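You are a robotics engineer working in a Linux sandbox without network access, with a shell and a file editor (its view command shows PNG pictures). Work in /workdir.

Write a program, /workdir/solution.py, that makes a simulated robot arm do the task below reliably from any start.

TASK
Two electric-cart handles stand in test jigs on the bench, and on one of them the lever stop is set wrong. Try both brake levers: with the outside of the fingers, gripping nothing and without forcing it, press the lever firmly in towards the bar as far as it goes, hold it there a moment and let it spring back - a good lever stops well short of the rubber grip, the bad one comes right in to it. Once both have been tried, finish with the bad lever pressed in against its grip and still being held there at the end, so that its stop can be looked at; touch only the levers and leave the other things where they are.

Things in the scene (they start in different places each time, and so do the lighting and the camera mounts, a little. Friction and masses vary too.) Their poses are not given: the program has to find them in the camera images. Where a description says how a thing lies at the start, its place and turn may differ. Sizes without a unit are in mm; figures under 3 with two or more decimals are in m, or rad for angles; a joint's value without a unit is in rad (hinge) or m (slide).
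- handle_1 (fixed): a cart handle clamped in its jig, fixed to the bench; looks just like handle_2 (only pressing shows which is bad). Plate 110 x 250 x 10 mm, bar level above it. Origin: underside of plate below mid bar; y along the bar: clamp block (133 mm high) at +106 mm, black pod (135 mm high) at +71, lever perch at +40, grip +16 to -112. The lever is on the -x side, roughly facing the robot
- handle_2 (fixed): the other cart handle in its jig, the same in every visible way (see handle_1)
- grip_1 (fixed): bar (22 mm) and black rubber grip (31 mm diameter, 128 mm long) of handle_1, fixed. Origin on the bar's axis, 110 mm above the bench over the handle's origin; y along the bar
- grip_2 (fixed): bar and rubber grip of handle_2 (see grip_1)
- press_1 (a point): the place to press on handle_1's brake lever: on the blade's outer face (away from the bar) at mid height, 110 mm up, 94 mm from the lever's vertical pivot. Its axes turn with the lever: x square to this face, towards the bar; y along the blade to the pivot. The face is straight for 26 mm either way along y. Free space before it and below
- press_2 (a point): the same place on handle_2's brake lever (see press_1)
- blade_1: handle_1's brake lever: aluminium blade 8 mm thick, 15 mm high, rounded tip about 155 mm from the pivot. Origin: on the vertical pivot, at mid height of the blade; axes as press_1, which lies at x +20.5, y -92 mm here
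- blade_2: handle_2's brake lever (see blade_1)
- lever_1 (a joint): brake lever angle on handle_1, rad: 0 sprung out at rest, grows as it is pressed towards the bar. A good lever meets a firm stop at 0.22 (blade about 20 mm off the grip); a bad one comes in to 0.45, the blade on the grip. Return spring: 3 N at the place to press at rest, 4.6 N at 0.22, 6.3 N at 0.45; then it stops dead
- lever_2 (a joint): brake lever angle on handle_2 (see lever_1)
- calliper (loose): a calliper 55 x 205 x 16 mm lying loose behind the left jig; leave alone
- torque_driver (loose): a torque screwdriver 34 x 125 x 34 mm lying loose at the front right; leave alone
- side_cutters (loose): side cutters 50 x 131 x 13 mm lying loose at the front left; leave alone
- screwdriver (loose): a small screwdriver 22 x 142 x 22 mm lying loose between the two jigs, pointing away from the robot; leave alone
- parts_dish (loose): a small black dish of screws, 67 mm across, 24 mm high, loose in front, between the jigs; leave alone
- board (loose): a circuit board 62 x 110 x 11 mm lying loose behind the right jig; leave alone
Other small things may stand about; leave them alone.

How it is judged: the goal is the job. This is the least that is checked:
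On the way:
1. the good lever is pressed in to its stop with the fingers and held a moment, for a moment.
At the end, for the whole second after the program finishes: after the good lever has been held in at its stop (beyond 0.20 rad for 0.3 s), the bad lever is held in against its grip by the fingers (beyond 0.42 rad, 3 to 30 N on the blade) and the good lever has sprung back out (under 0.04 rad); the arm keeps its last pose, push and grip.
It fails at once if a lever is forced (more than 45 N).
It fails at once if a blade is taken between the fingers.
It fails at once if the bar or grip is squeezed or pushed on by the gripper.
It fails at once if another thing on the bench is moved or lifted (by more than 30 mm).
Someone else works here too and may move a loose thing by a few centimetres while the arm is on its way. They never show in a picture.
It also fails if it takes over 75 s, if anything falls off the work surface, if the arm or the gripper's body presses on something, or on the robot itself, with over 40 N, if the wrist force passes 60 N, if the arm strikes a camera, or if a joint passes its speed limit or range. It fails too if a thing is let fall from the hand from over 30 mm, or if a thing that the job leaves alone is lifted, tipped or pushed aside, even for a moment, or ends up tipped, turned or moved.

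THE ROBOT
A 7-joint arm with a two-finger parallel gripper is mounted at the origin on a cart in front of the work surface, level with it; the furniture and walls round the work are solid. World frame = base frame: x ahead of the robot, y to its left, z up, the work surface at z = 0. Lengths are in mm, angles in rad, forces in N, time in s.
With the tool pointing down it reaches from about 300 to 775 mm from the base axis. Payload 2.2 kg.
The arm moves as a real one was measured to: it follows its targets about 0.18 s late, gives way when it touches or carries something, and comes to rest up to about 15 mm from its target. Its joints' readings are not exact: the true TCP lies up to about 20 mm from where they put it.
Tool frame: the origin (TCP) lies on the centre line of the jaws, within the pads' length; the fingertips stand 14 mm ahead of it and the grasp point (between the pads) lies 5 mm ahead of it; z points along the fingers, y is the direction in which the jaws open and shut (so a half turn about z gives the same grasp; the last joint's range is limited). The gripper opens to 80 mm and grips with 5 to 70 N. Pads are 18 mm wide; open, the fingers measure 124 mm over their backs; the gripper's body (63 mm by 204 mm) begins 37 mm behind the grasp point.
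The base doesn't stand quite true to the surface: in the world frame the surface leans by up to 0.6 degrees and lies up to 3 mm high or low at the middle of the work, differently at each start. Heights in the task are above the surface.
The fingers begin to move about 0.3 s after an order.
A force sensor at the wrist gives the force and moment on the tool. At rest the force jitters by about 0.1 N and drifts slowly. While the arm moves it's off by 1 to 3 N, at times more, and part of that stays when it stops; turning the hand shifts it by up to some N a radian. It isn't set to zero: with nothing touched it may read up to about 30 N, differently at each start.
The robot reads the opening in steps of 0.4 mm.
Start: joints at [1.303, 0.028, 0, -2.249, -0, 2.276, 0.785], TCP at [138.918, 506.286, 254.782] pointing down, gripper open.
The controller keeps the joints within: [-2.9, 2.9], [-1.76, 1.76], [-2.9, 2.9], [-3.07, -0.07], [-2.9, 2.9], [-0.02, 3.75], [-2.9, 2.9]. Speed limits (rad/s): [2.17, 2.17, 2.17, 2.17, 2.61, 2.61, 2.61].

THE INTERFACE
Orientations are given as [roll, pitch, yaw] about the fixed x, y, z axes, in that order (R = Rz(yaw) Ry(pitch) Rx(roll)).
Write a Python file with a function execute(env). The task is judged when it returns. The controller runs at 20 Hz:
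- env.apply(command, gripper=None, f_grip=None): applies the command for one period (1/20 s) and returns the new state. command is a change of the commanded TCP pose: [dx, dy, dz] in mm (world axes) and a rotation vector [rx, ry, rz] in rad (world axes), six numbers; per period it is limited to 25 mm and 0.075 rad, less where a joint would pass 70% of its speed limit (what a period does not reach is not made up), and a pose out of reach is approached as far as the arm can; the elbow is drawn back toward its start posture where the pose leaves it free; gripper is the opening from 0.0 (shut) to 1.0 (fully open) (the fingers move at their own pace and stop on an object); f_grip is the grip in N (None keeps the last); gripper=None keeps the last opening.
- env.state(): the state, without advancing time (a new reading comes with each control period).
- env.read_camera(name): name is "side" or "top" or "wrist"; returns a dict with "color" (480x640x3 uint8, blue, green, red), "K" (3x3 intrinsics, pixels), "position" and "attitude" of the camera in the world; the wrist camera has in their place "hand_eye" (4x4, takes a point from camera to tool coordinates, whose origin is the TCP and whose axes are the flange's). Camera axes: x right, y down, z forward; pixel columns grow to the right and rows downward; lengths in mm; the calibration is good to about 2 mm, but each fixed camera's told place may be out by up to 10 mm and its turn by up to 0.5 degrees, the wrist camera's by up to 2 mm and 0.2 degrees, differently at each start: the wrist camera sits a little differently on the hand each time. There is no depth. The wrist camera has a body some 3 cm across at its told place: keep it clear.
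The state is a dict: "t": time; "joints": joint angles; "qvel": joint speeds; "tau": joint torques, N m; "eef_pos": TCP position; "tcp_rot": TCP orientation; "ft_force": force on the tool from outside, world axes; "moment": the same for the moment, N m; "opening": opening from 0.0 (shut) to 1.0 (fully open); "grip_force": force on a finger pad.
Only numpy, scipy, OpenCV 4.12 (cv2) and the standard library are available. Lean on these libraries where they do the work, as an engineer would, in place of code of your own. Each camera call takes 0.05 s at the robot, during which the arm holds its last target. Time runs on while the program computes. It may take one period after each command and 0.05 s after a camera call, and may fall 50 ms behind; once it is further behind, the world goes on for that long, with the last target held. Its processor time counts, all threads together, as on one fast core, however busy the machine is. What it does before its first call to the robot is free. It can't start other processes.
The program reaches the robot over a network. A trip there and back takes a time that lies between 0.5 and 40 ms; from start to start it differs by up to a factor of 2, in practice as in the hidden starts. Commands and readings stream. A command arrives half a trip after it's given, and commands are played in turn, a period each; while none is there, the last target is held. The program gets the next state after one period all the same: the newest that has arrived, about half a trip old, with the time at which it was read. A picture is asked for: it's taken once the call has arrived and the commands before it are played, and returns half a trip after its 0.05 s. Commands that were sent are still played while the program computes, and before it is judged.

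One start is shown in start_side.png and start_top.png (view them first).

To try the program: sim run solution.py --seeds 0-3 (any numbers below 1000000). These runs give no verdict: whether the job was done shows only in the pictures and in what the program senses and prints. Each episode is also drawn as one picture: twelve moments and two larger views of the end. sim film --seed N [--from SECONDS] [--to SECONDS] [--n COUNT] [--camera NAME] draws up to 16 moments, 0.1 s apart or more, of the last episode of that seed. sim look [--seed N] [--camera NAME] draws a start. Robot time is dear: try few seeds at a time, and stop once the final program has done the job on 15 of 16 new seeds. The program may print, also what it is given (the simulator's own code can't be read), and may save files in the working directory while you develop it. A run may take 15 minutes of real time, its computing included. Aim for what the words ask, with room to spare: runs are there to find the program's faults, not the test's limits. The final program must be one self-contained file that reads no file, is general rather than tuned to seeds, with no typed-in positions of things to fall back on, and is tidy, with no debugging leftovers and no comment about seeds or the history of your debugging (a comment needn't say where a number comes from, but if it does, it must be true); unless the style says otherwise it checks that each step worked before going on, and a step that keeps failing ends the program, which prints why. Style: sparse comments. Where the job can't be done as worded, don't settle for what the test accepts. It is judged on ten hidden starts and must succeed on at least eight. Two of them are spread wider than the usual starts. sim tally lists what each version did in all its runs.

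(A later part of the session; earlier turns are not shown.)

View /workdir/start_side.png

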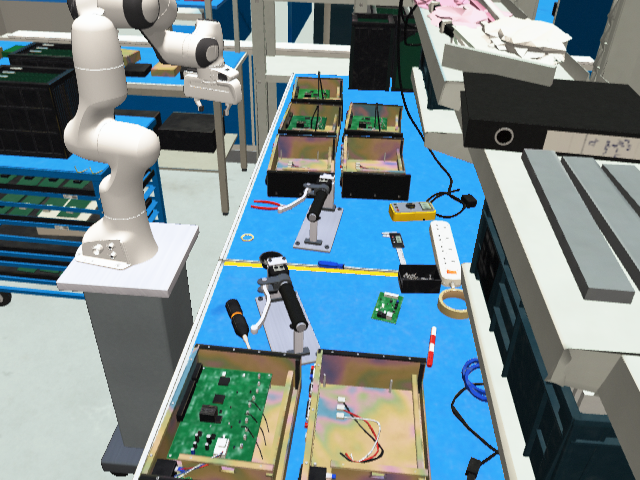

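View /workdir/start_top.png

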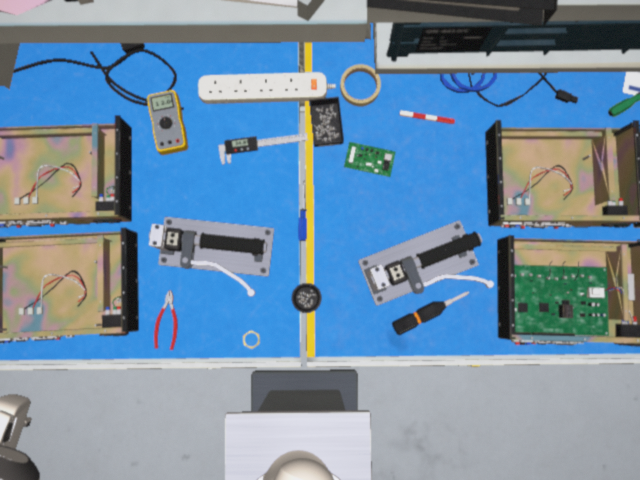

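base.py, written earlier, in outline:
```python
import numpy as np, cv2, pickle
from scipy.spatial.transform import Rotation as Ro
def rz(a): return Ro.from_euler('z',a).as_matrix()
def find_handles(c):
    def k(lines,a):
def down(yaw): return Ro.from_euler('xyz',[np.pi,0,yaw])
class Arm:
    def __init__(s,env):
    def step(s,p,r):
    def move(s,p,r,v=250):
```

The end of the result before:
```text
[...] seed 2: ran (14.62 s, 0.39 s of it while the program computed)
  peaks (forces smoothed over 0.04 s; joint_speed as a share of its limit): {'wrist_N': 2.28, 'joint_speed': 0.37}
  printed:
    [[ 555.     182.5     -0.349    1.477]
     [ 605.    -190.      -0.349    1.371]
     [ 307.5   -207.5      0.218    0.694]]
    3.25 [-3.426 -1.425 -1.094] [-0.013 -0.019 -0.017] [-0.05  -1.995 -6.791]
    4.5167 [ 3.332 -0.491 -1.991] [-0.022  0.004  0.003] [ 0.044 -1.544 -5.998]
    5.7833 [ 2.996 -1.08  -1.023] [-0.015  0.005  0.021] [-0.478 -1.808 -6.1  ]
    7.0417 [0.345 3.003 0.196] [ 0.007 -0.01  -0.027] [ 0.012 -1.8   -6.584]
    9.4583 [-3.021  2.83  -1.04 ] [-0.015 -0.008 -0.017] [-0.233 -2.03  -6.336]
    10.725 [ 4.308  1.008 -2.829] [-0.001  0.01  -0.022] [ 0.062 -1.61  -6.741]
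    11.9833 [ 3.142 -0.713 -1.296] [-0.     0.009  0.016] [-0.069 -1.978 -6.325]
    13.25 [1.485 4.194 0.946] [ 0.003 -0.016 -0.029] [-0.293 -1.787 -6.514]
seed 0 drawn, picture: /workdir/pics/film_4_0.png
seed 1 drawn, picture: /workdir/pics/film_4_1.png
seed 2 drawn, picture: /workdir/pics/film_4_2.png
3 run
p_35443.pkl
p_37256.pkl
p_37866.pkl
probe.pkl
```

```bash
cd /workdir; python3 -c "
import pickle,cv2,numpy as np
t,s,l=pickle.load(open('d/p_37256.pkl','rb'))
I=[x[1]['color'] for x in s]
cv2.imwrite('m.png',np.vstack([np.hstack(I[0:3]),np.hstack(I[4:7])]))
cv2.imwrite('m2.png',cv2.resize(I[1],None,fx=2.5,fy=2.5,interpolation=cv2.INTER_CUBIC))"
```

View /workdir/m.png

View /workdir/m2.png

View /workdir/pics/film_4_0.png

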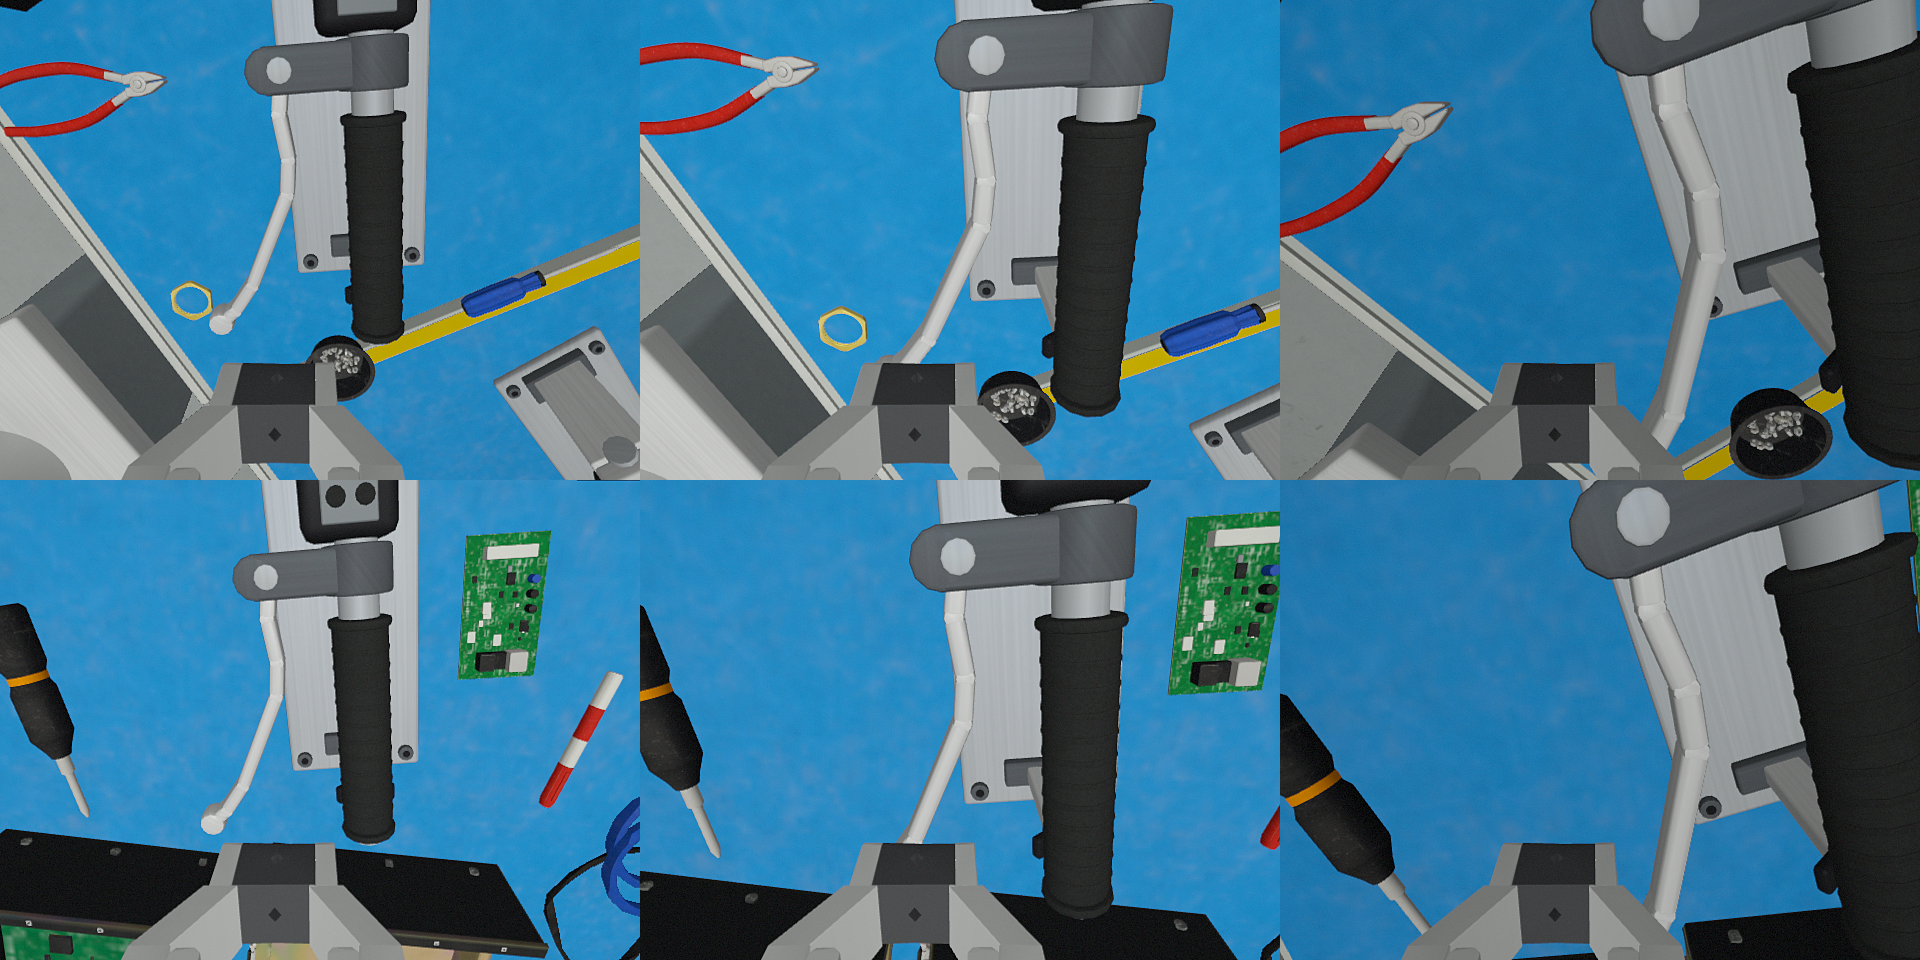

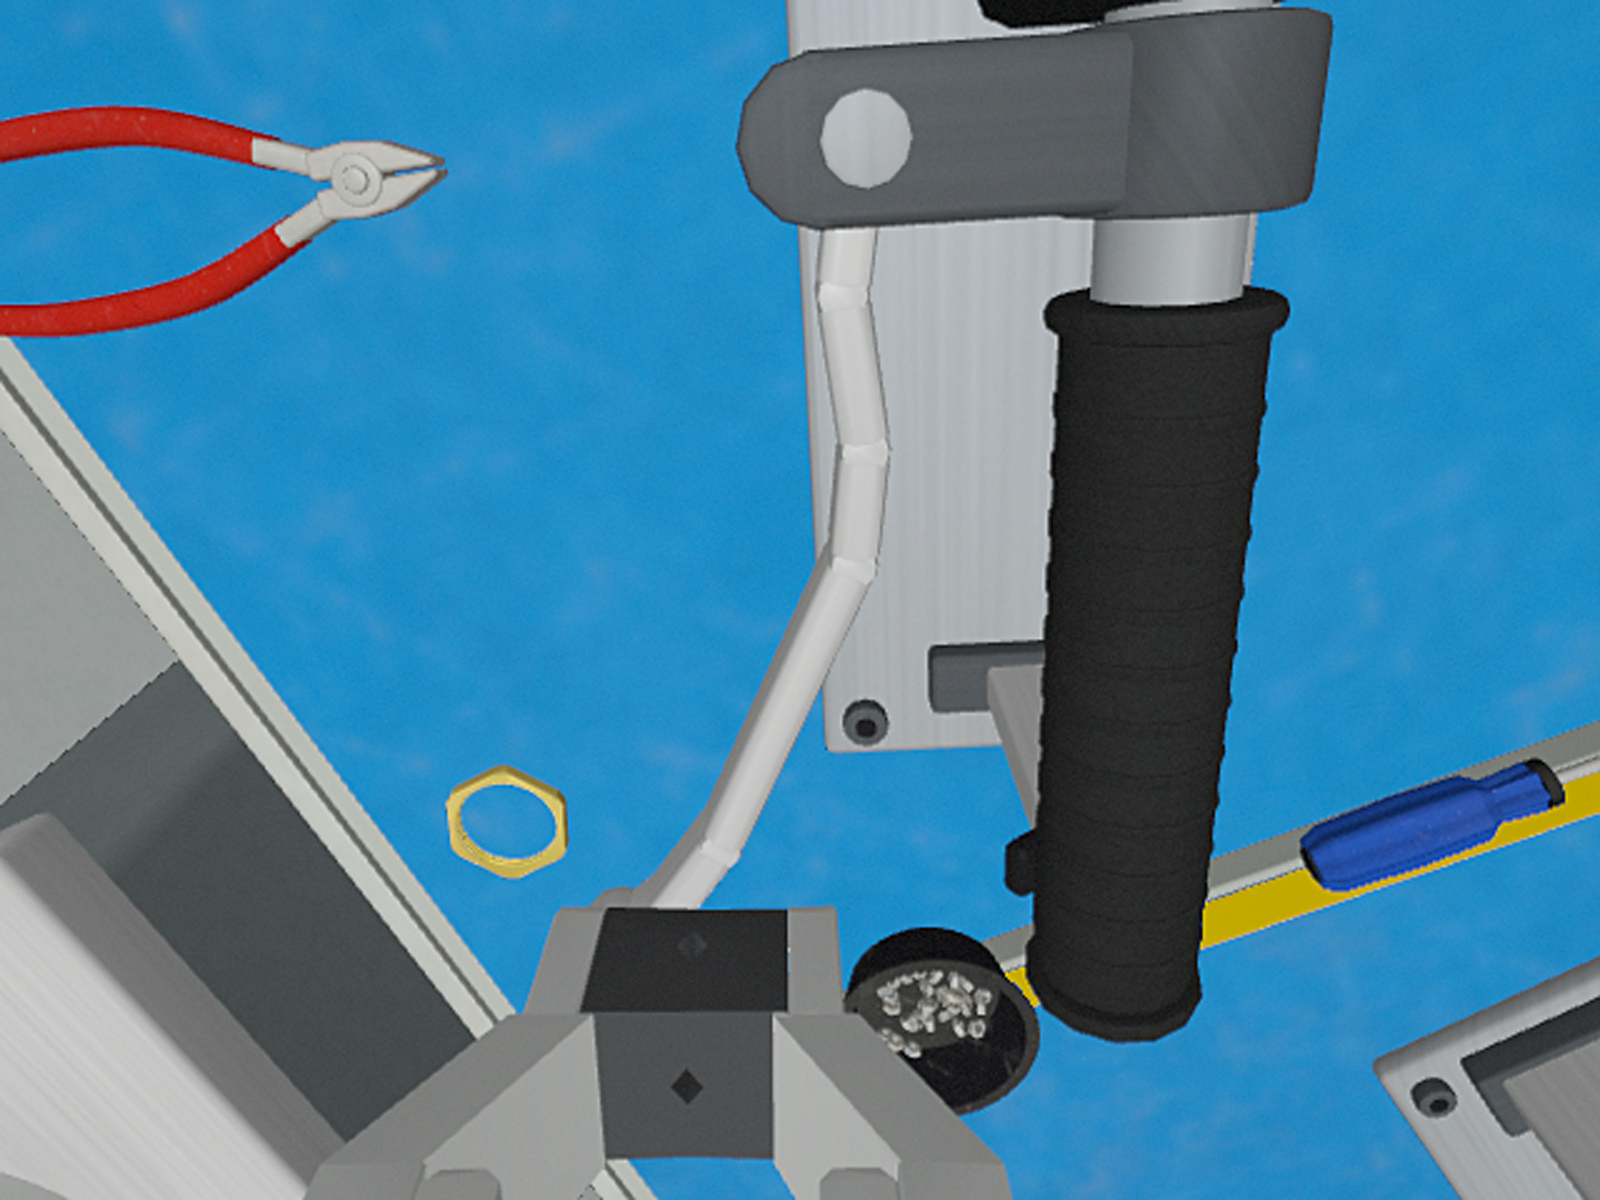

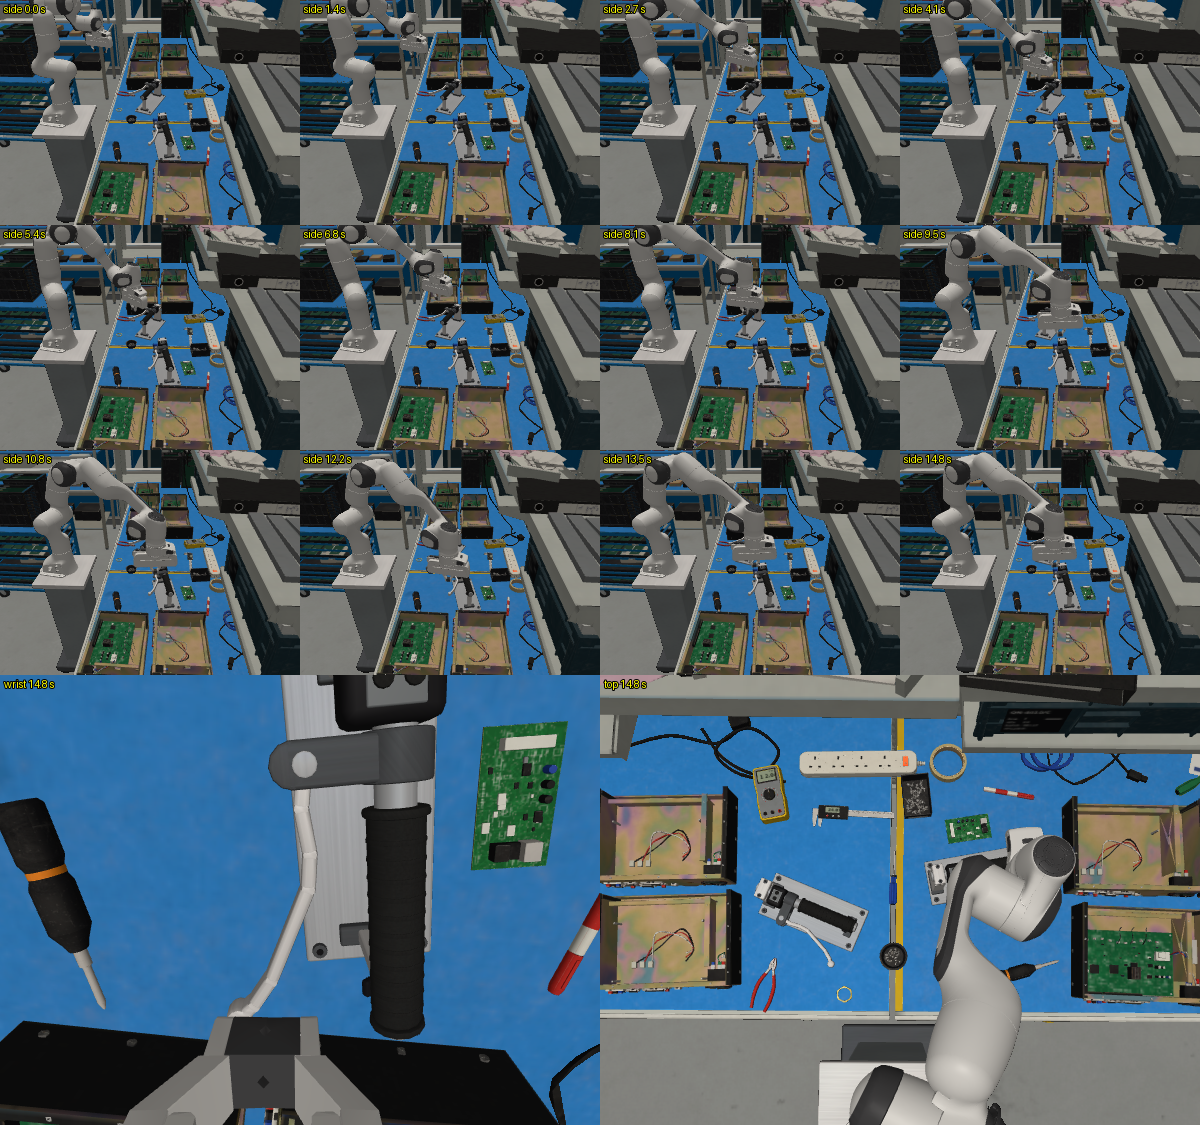

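```bash
cd /workdir; cat > t2.py <<'E'
import pickle,cv2,numpy as np
from scipy.spatial.transform import Rotation as Ro
from base import rz
np.set_printoptions(precision=2,suppress=True)
t,s,l=pickle.load(open('d/p_37256.pkl','rb'))
def cam(x):
    T=np.eye(4);T[:3,:3]=Ro.from_euler('xyz',x[2]['tcp_rot']).as_matrix();T[:3,3]=x[2]['eef_pos']
    return T@x[1]['hand_eye']
def tri(obs):
    A=0;b=0
    for i,uv in obs:
        T=cam(s[i]);d=T[:3,:3]@np.linalg.solve(s[i][1]['K'],[*uv,1]);d/=np.linalg.norm(d)
        M=np.eye(3)-np.outer(d,d);A=A+M;b=b+M@T[:3,3]
    return np.linalg.solve(A,b)
h=s[0][0]
for n,o in dict(cap=[(0,(278.5,70)),(1,(346.5,55)),(2,(391,10))],screw=[(0,(310.5,261.5)),(1,(346,289)),(2,(432,307))],n1=[(0,(279,112)),(1,(337,118)),(2,(388,110))],n2=[(0,(288,160)),(1,(345,181)),(2,(421,192))],n3=[(0,(287,197)),(1,(341,228)),(2,(429,256))],n4=[(0,(251,289)),(1,(287,341)),(2,(388,415))]).items():
    p=tri(o);print(n,p,rz(-h[2])@(p-[h[0],h[1],0]))
ims=[]
for i in (0,1,4):
    h=s[i][0];T=cam(s[i])
    X,Y=np.meshgrid(np.arange(-120,40,.25),np.arange(70,-140,-.25))
    P=(np.stack([X,Y,0*X+112],-1)@rz(h[2]).T+[h[0],h[1],0]-T[:3,3])@T[:3,:3]@s[i][1]['K'].T
    ims.append(cv2.remap(s[i][1]['color'],(P[...,0]/P[...,2]).astype('f4'),(P[...,1]/P[...,2]).astype('f4'),cv2.INTER_CUBIC))
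cv2.imwrite('m.png',np.hstack(ims))
E
python3 t2.py
```

View /workdir/m.png

```text
cap [491.99 231.44 132.91] [-45.91  38.11 132.91]
screw [438.48  84.56  15.01] [ -32.34 -117.63   15.01]
n1 [480.9  211.81 110.24] [-47.67  15.63 110.24]
n2 [473.64 186.93 113.85] [-43.74  -9.99 113.85]
n3 [463.43 168.37 114.74] [-45.14 -31.13 114.74]
n4 [416.08 126.71 117.35] [-70.45 -88.89 117.35]
```

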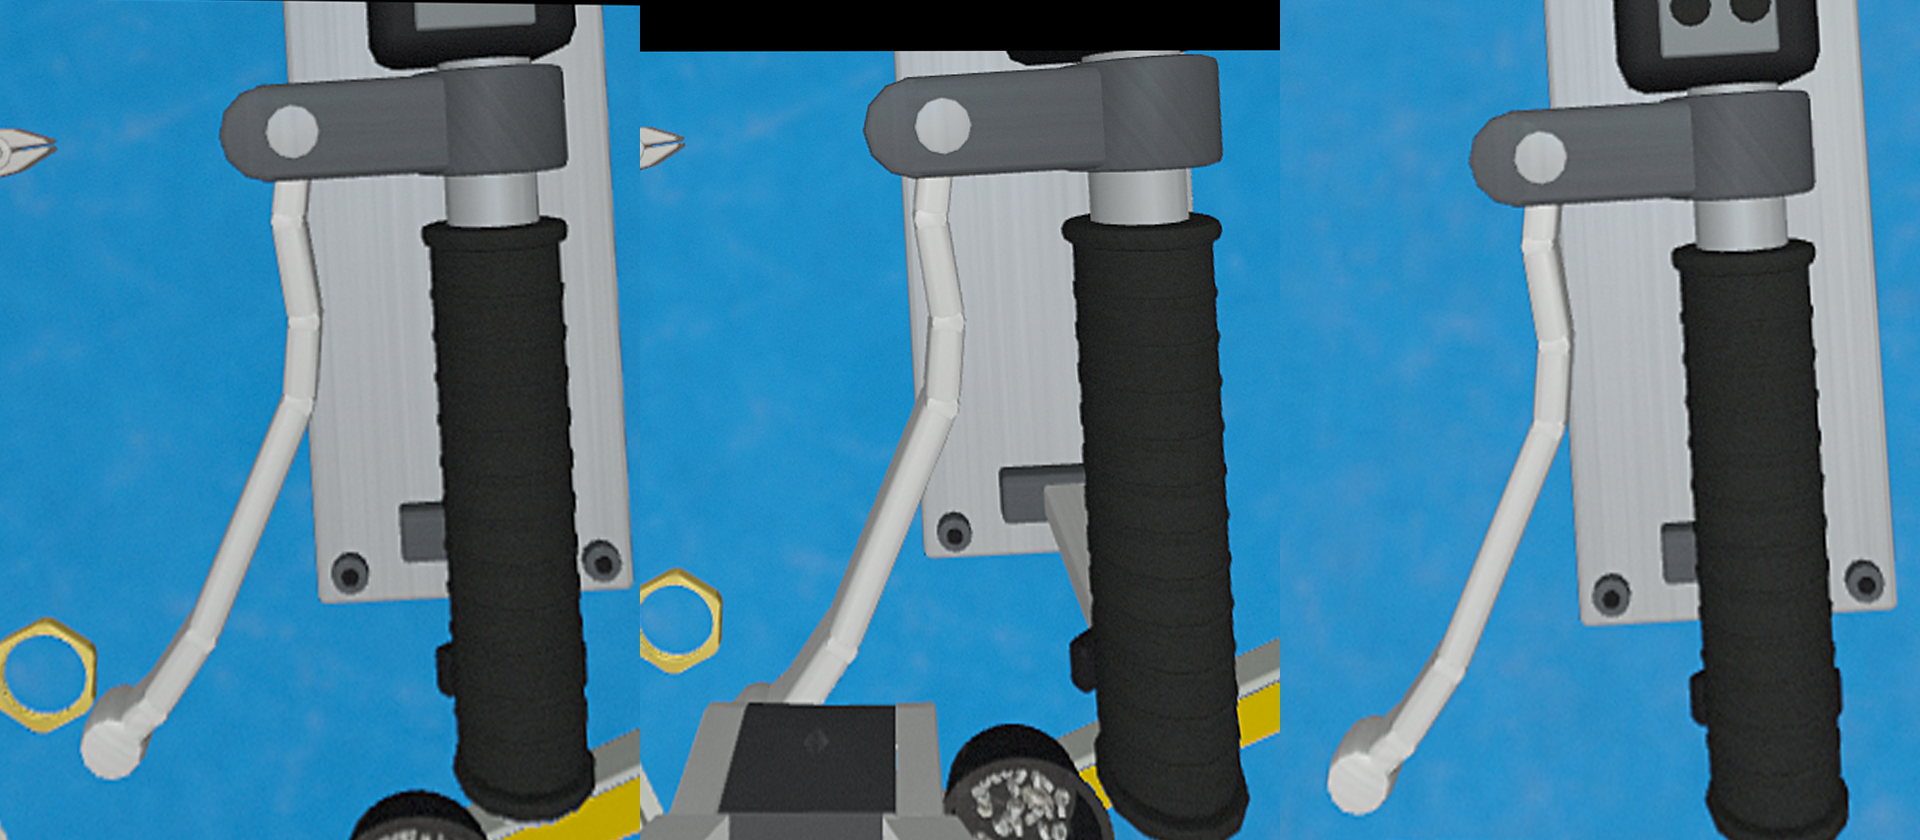

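```bash
cd /workdir; cat > cal.py <<'E'
import pickle,cv2,numpy as np,glob
from scipy.spatial.transform import Rotation as Ro
from scipy.optimize import least_squares
from scipy.ndimage import map_coordinates
from base import rz
np.set_printoptions(precision=2,suppress=True,linewidth=160)
M0=dict(px=-47,py=40,cz=128,cr=5.5,a0=-.45,gr=15.5,tx=8,ty=-153,tz=118,tr=7,bh=7.5,bw=4,fy=16)
def tube(eye,a,b,w,h,n,side):
    a=np.array(a,float);b=np.array(b,float);t=(b-a)/np.linalg.norm(b-a);u=np.array([-t[1],t[0],0]);z=np.array([0,0,1.])
    e=np.array([(eye-a)@u/w,(eye-a)[2]/h]);ang=np.arctan2(e[1],e[0])-side*np.arccos(1/np.linalg.norm(e))
    o=np.cos(ang)*u*w+np.sin(ang)*z*h
    return np.linspace(a,b,n)+o,np.tile(t*side,(n,1))
def arc(c,r,angs):
    return np.array(c)+r*np.c_[np.cos(angs),np.sin(angs),0*angs],np.c_[np.sin(angs),-np.cos(angs),0*angs]
def model(m,eye):
    out=[];pv=np.array([m['px'],m['py'],0]);B=rz(m['a0'])
    for sd in (1,-1):
        out.append((*tube(eye,(0,6,110),(0,-84,110),m['gr'],m['gr'],30,sd),0,-1))
        out.append((*tube(eye,pv+B@(16.5,-72,110),pv+B@(16.5,-115,110),m['bw'],m['bh'],14,sd),2,1))
        out.append((*tube(eye,(0,21,110),(0,25,110),11,11,3,sd),1,0))
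    out.append((*arc((m['px'],m['py'],m['cz']),m['cr'],np.arange(20)*np.pi/10),2,1))
    out.append((*arc(pv+B@(m['tx'],m['ty'],m['tz']),m['tr'],np.linspace(-3.2,-.7,10)),2,1))
    L=lambda a,b,n:(np.linspace(a,b,n),np.tile((np.array(b)-a)/np.linalg.norm(np.array(b)-a),(n,1)))
    out.append((*L((55,-110,10),(55,-40,10),8)[:1],-L((55,-110,10),(55,-40,10),8)[1],2,1))
    out.append((*L((-55,-120,10 if eye[0]>-55 else 0),(-55,-90,10 if eye[0]>-55 else 0),8),2,1))
    out.append((*L((-35,-125,10),(-52,-125,10),8),2,1))
    return out
def cam(x):
    T=np.eye(4);T[:3,:3]=Ro.from_euler('xyz',x[2]['tcp_rot']).as_matrix();T[:3,3]=x[2]['eef_pos']
    return T@x[1]['hand_eye']
def proj(v,pose,m):
    R=Ro.from_rotvec(pose[3:]).as_matrix()@rz(v['yaw']);o=v['o']+pose[:3]-R@(0,0,110);T=v['T']
    eye=(T[:3,3]-o)@R; mm=model(m,eye)
    P=np.vstack([a[0] for a in mm]);t=np.vstack([a[1] for a in mm])
    f=lambda P:(lambda q:q[:,:2]/q[:,2:])((P@R.T+o-T[:3,3])@T[:3,:3]@v['K'].T)
    uv=f(P);d=f(P+t*.1)-uv;d/=np.linalg.norm(d,axis=1)[:,None]
    return uv,np.c_[d[:,1],-d[:,0]],np.concatenate([[a[2]]*len(a[0]) for a in mm]),np.concatenate([[a[3]]*len(a[0]) for a in mm])
def match(v,pose,m,rad):
    uv,n,ch,pol=proj(v,pose,m);s=np.arange(-rad,rad+.1,.25)
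    xy=uv[:,None]+n[:,None]*s[None,:,None]
    pr=map_coordinates(v['im'],[xy[...,1],xy[...,0],ch[:,None]+0*s],order=1,mode='nearest')
    g=-np.gradient(pr,.25,axis=1)*pol[:,None];g=cv2.GaussianBlur(g,(7,1),1.2);k=g.argmax(1)
    e=uv+n*s[k][:,None]
    ok=(g.max(1)>10)&(k>0)&(k<len(s)-1)&(e.min(1)>3)&(e[:,0]<636)&(e[:,1]<355)
    return e,n,ok
V=[]
for f in sorted(glob.glob('d/p_*.pkl')):
    t,s,l=pickle.load(open(f,'rb'))
    for i,x in enumerate(s):
        V.append(dict(g=len(V)//4,T=cam(x),K=x[1]['K'],im=cv2.GaussianBlur(x[1]['color'].astype('f4'),(0,0),.7),raw=x[1]['color'],o=np.array([x[0][0],x[0][1],110]),yaw=x[0][2]))
m=dict(M0);poses=[]
for i,v in enumerate(V):
    p=np.zeros(6) if i%4==0 else p
    for rad in ((30,20,12,8,4) if i%4==0 else (12,8,4)):
        e,n,ok=match(v,p,m,rad)
        p=least_squares(lambda p:np.r_[(((proj(v,p,m)[0]-e)*n).sum(1))[ok],p[3:5]/.01],p,loss='cauchy',f_scale=rad/4,x_scale=[1,1,1,.01,.01,.01]).x
    poses.append(p)
poses=np.array(poses);keys=[k for k in m if k not in('fy','py','bw')]
for it in range(3):
    E=[match(v,p,m,4) for v,p in zip(V,poses)]
    def res(x):
        mm=dict(m,**dict(zip(keys,x[:len(keys)])));P=x[len(keys):].reshape(-1,6);r=[]
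        for v,p,(e,n,ok) in zip(V,P,E): r.append(((proj(v,p,mm)[0]-e)*n).sum(1)[ok])
        Q=P.reshape(-1,4,6);r.append(((Q-Q.mean(1,keepdims=True))/[1,1,1,.004,.004,.004]).ravel());r.append(P[:,3:5].ravel()/.02)
        return np.concatenate(r)
    sol=least_squares(res,np.r_[[m[k] for k in keys],poses.ravel()],loss='soft_l1',f_scale=.7,x_scale='jac',max_nfev=8)
    m.update(zip(keys,sol.x[:len(keys)]));poses=sol.x[len(keys):].reshape(-1,6)
    print({k:round(float(x),3) for k,x in m.items()},np.median(abs(sol.fun)))
print(poses*[1,1,1,57.3,57.3,57.3])
ims=[]
for v,p in list(zip(V,poses))[::3][:6]:
    im=v['raw'].copy();e,n,ok=match(v,p,m,4)
    for a,o in zip(proj(v,p,m)[0],ok): cv2.circle(im,tuple(np.round(a).astype(int)),1,(0,255,0) if o else (0,0,255),-1)
    ims.append(im)
cv2.imwrite('m.png',np.vstack([np.hstack(ims[:3]),np.hstack(ims[3:])]))
E
time OMP_NUM_THREADS=1 python3 cal.py
```

View /workdir/m.png

```text
{'px': -47.0, 'py': 40.0, 'cz': 128.0, 'cr': 5.5, 'a0': -0.45, 'gr': 15.5, 'tx': 8.0, 'ty': -153.0, 'tz': 118.0, 'tr': 7.0, 'bh': 7.5, 'bw': 4.0, 'fy': 16.0} 0.4999999999999909
{'px': -47.0, 'py': 40.0, 'cz': 128.0, 'cr': 5.5, 'a0': -0.45, 'gr': 15.5, 'tx': 8.0, 'ty': -153.0, 'tz': 118.0, 'tr': 7.0, 'bh': 7.5, 'bw': 4.0, 'fy': 16.0} 0.4999999999999909
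{'px': -47.0, 'py': 40.0, 'cz': 128.0, 'cr': 5.5, 'a0': -0.45, 'gr': 15.5, 'tx': 8.0, 'ty': -153.0, 'tz': 118.0, 'tr': 7.0, 'bh': 7.5, 'bw': 4.0, 'fy': 16.0} 0.4999999999999909
[[    1.71    -7.46     5.57    -0.04    -1.54     1.31]
 [    1.25    -5.66     8.25     0.46    -1.33     1.45]
 [    0.73    -4.49     6.52     0.25    -0.86     1.64]
 [    2.16    -6.58     7.32     0.13    -1.4      1.37]
 [    1.08   -13.54     3.85    -1.08    -1.07    -0.31]
 [    1.28   -11.71     5.57    -0.84    -0.96    -0.27]
 [   -0.01    -8.77     8.74     1.22     1.69     0.29]
 [    1.46   -12.8      5.58    -0.95    -1.09    -0.36]
 [    2.71    -1.9      8.34    -0.05    -1.09     2.93]
 [    2.54    -0.31    11.22     0.49    -0.98     3.03]
 [    2.52     0.43     8.47     0.36    -0.34     3.25]
 [    3.1     -1.09    10.65     0.21    -1.11     2.98]
 [    1.05   -20.71    -3.28     1.98    -0.46     4.78]
 [   -2.1    -22.37    15.71     5.93     1.78     5.91]
 [   -4.7    -19.42    20.98     6.59     4.59     6.69]
 [   -1.62   -24.6     16.2      6.55     0.99     5.41]
 [  -24.08   -33.84    23.86    13.42   -19.06     3.1 ]
 [   13.05 -1167.06 -1736.84     0.06    -0.07  -134.76]
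 [  -62.95   -25.45   107.61    -0.      -0.    -404.49]
 [  -52.87    -8.88   160.11    -0.01    -0.01  -429.83]
 [    0.45    -7.85     9.       0.22     0.13     3.79]
 [   -1.46    -3.4      8.98    -0.71    -0.25     3.92]
 [   -4.97    -2.56    16.6     -0.01    -1.64     3.96]
 [   -1.96    -4.08     9.55    -0.95     0.33     4.13]]

real	0m10.562s
user	0m10.226s
sys	0m0.184s
```

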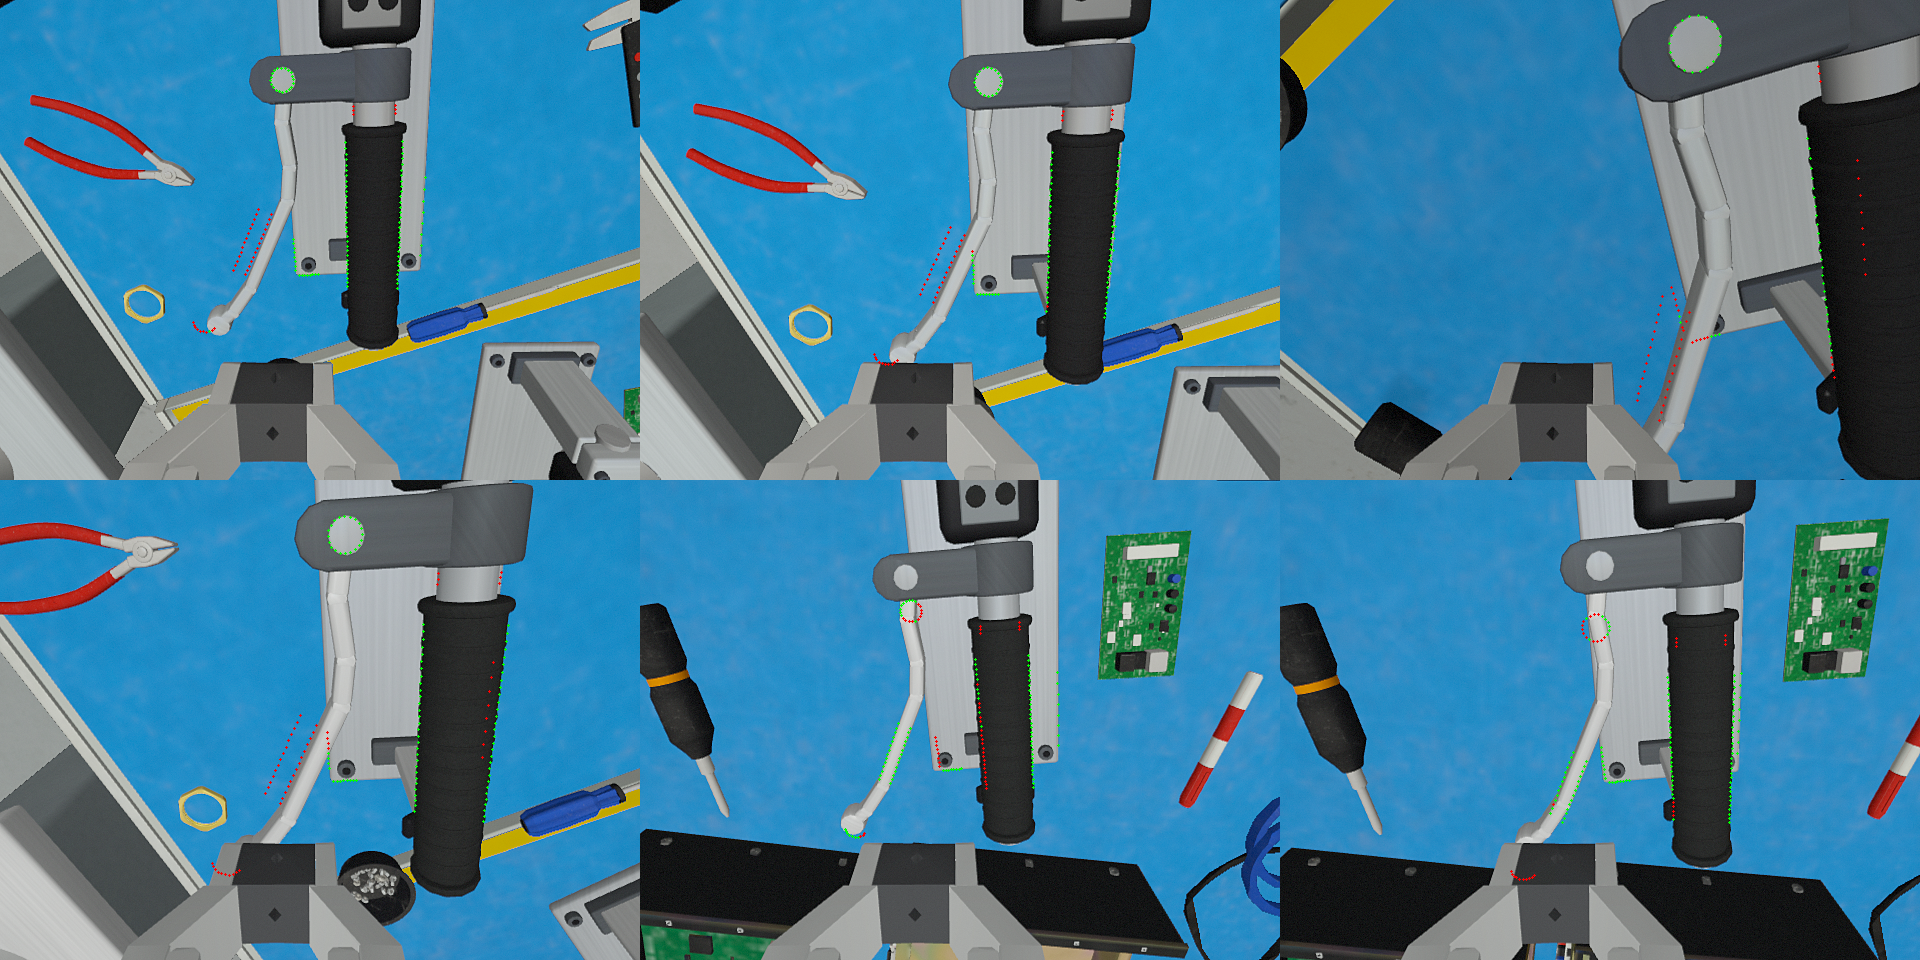

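```bash
cd /workdir; python3 - <<'E'
s=open('cal.py').read()
s=s.replace('16.5,','24.5,').replace('tx=8','tx=16')
a=s.index("for i,v in enumerate(V):\n    p=");b=s.index("poses=np.array(poses)")
s=s[:a]+'''def fit(v,p,rads):
    for rad in rads:
        e,n,ok=match(v,p,m,rad)
        p=least_squares(lambda q:np.r_[(((proj(v,q,m)[0]-e)*n).sum(1))[ok],q[3:5]/.02,(q-p)[:3]/20],p,loss='soft_l1',f_scale=rad/4,x_scale=[1,1,1,.01,.01,.01]).x
    return match(v,p,m,3)[2].sum(),p
for i,v in enumerate(V):
    if i%4==0: p0=max((fit(v,np.array([0,y,5,0,0,.04]),(14,8,4)) for y in (-24,-16,-8,0,8,16)),key=lambda a:a[0])[1]
    poses.append(fit(v,p0,(10,6,4))[1])
'''+s[b:]
s=s.replace("x_scale='jac',max_nfev=8","x_scale=np.r_[[.01 if k=='a0' else 1 for k in keys],np.tile([1,1,1,.01,.01,.01],len(V))],max_nfev=12")
open('cal.py','w').write(s)
E
time OMP_NUM_THREADS=1 python3 cal.py
```

View /workdir/m.png

```text
{'px': -46.371, 'py': 40.0, 'cz': 126.501, 'cr': 5.859, 'a0': -0.443, 'gr': 15.771, 'tx': 14.512, 'ty': -152.222, 'tz': 118.148, 'tr': 7.231, 'bh': 13.461, 'bw': 4.0, 'fy': 16.0} 0.30643477405988273
{'px': -45.792, 'py': 40.0, 'cz': 127.061, 'cr': 5.819, 'a0': -0.446, 'gr': 15.65, 'tx': 14.611, 'ty': -148.312, 'tz': 121.857, 'tr': 7.201, 'bh': 13.132, 'bw': 4.0, 'fy': 16.0} 0.2916622741400682
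{'px': -45.825, 'py': 40.0, 'cz': 127.322, 'cr': 5.815, 'a0': -0.446, 'gr': 15.662, 'tx': 14.581, 'ty': -150.068, 'tz': 119.685, 'tr': 7.248, 'bh': 13.275, 'bw': 4.0, 'fy': 16.0} 0.26547753110881106
[[  1.39  -7.04   6.63   0.24  -1.48   1.74]
 [  0.84  -5.31   8.82   0.48  -1.54   1.73]
 [  0.09  -3.84   8.72   0.37  -1.44   1.74]
 [  1.64  -6.12   8.36   0.34  -1.47   1.71]
 [  0.82 -13.11   4.81  -0.83  -1.13   0.02]
 [  0.86 -11.31   6.38  -0.75  -1.2    0.01]
 [  0.85  -9.59   6.48  -0.71  -1.08   0.05]
 [  1.01 -12.34   6.43  -0.77  -1.18  -0.05]
 [  2.39  -1.42   9.71   0.3   -1.05   3.38]
 [  2.13   0.1   11.84   0.52  -1.16   3.35]
 [  1.67   1.39  11.51   0.47  -1.07   3.34]
 [  2.66  -0.57  11.58   0.42  -1.17   3.33]
 [ -3.54  -6.35   8.2   -1.29  -0.72   3.53]
 [ -3.79  -4.73   9.43  -1.23  -0.55   3.58]
 [ -3.73  -2.91   9.5   -1.12  -0.58   3.56]
 [ -3.64  -5.68   8.79  -1.3   -0.47   3.49]
 [  4.41 -68.93 -52.09   1.23   4.77  -5.66]
 [ 16.72 -78.23 -81.87   1.64   1.22  -4.9 ]
 [ 20.39 -69.51 -65.86   1.28   4.02  -5.7 ]
 [ 12.58 -71.8  -62.74   0.96   5.7   -5.4 ]
 [  6.03 -20.76   5.08  -1.55  -0.34   3.67]
 [  5.54 -18.85   6.55  -1.42  -0.27   3.58]
 [  5.38 -16.97   5.83  -1.54  -0.24   3.61]
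 [  5.81 -20.04   5.19  -1.7   -0.13   3.71]]

real	0m52.860s
user	0m52.644s
sys	0m0.134s
```

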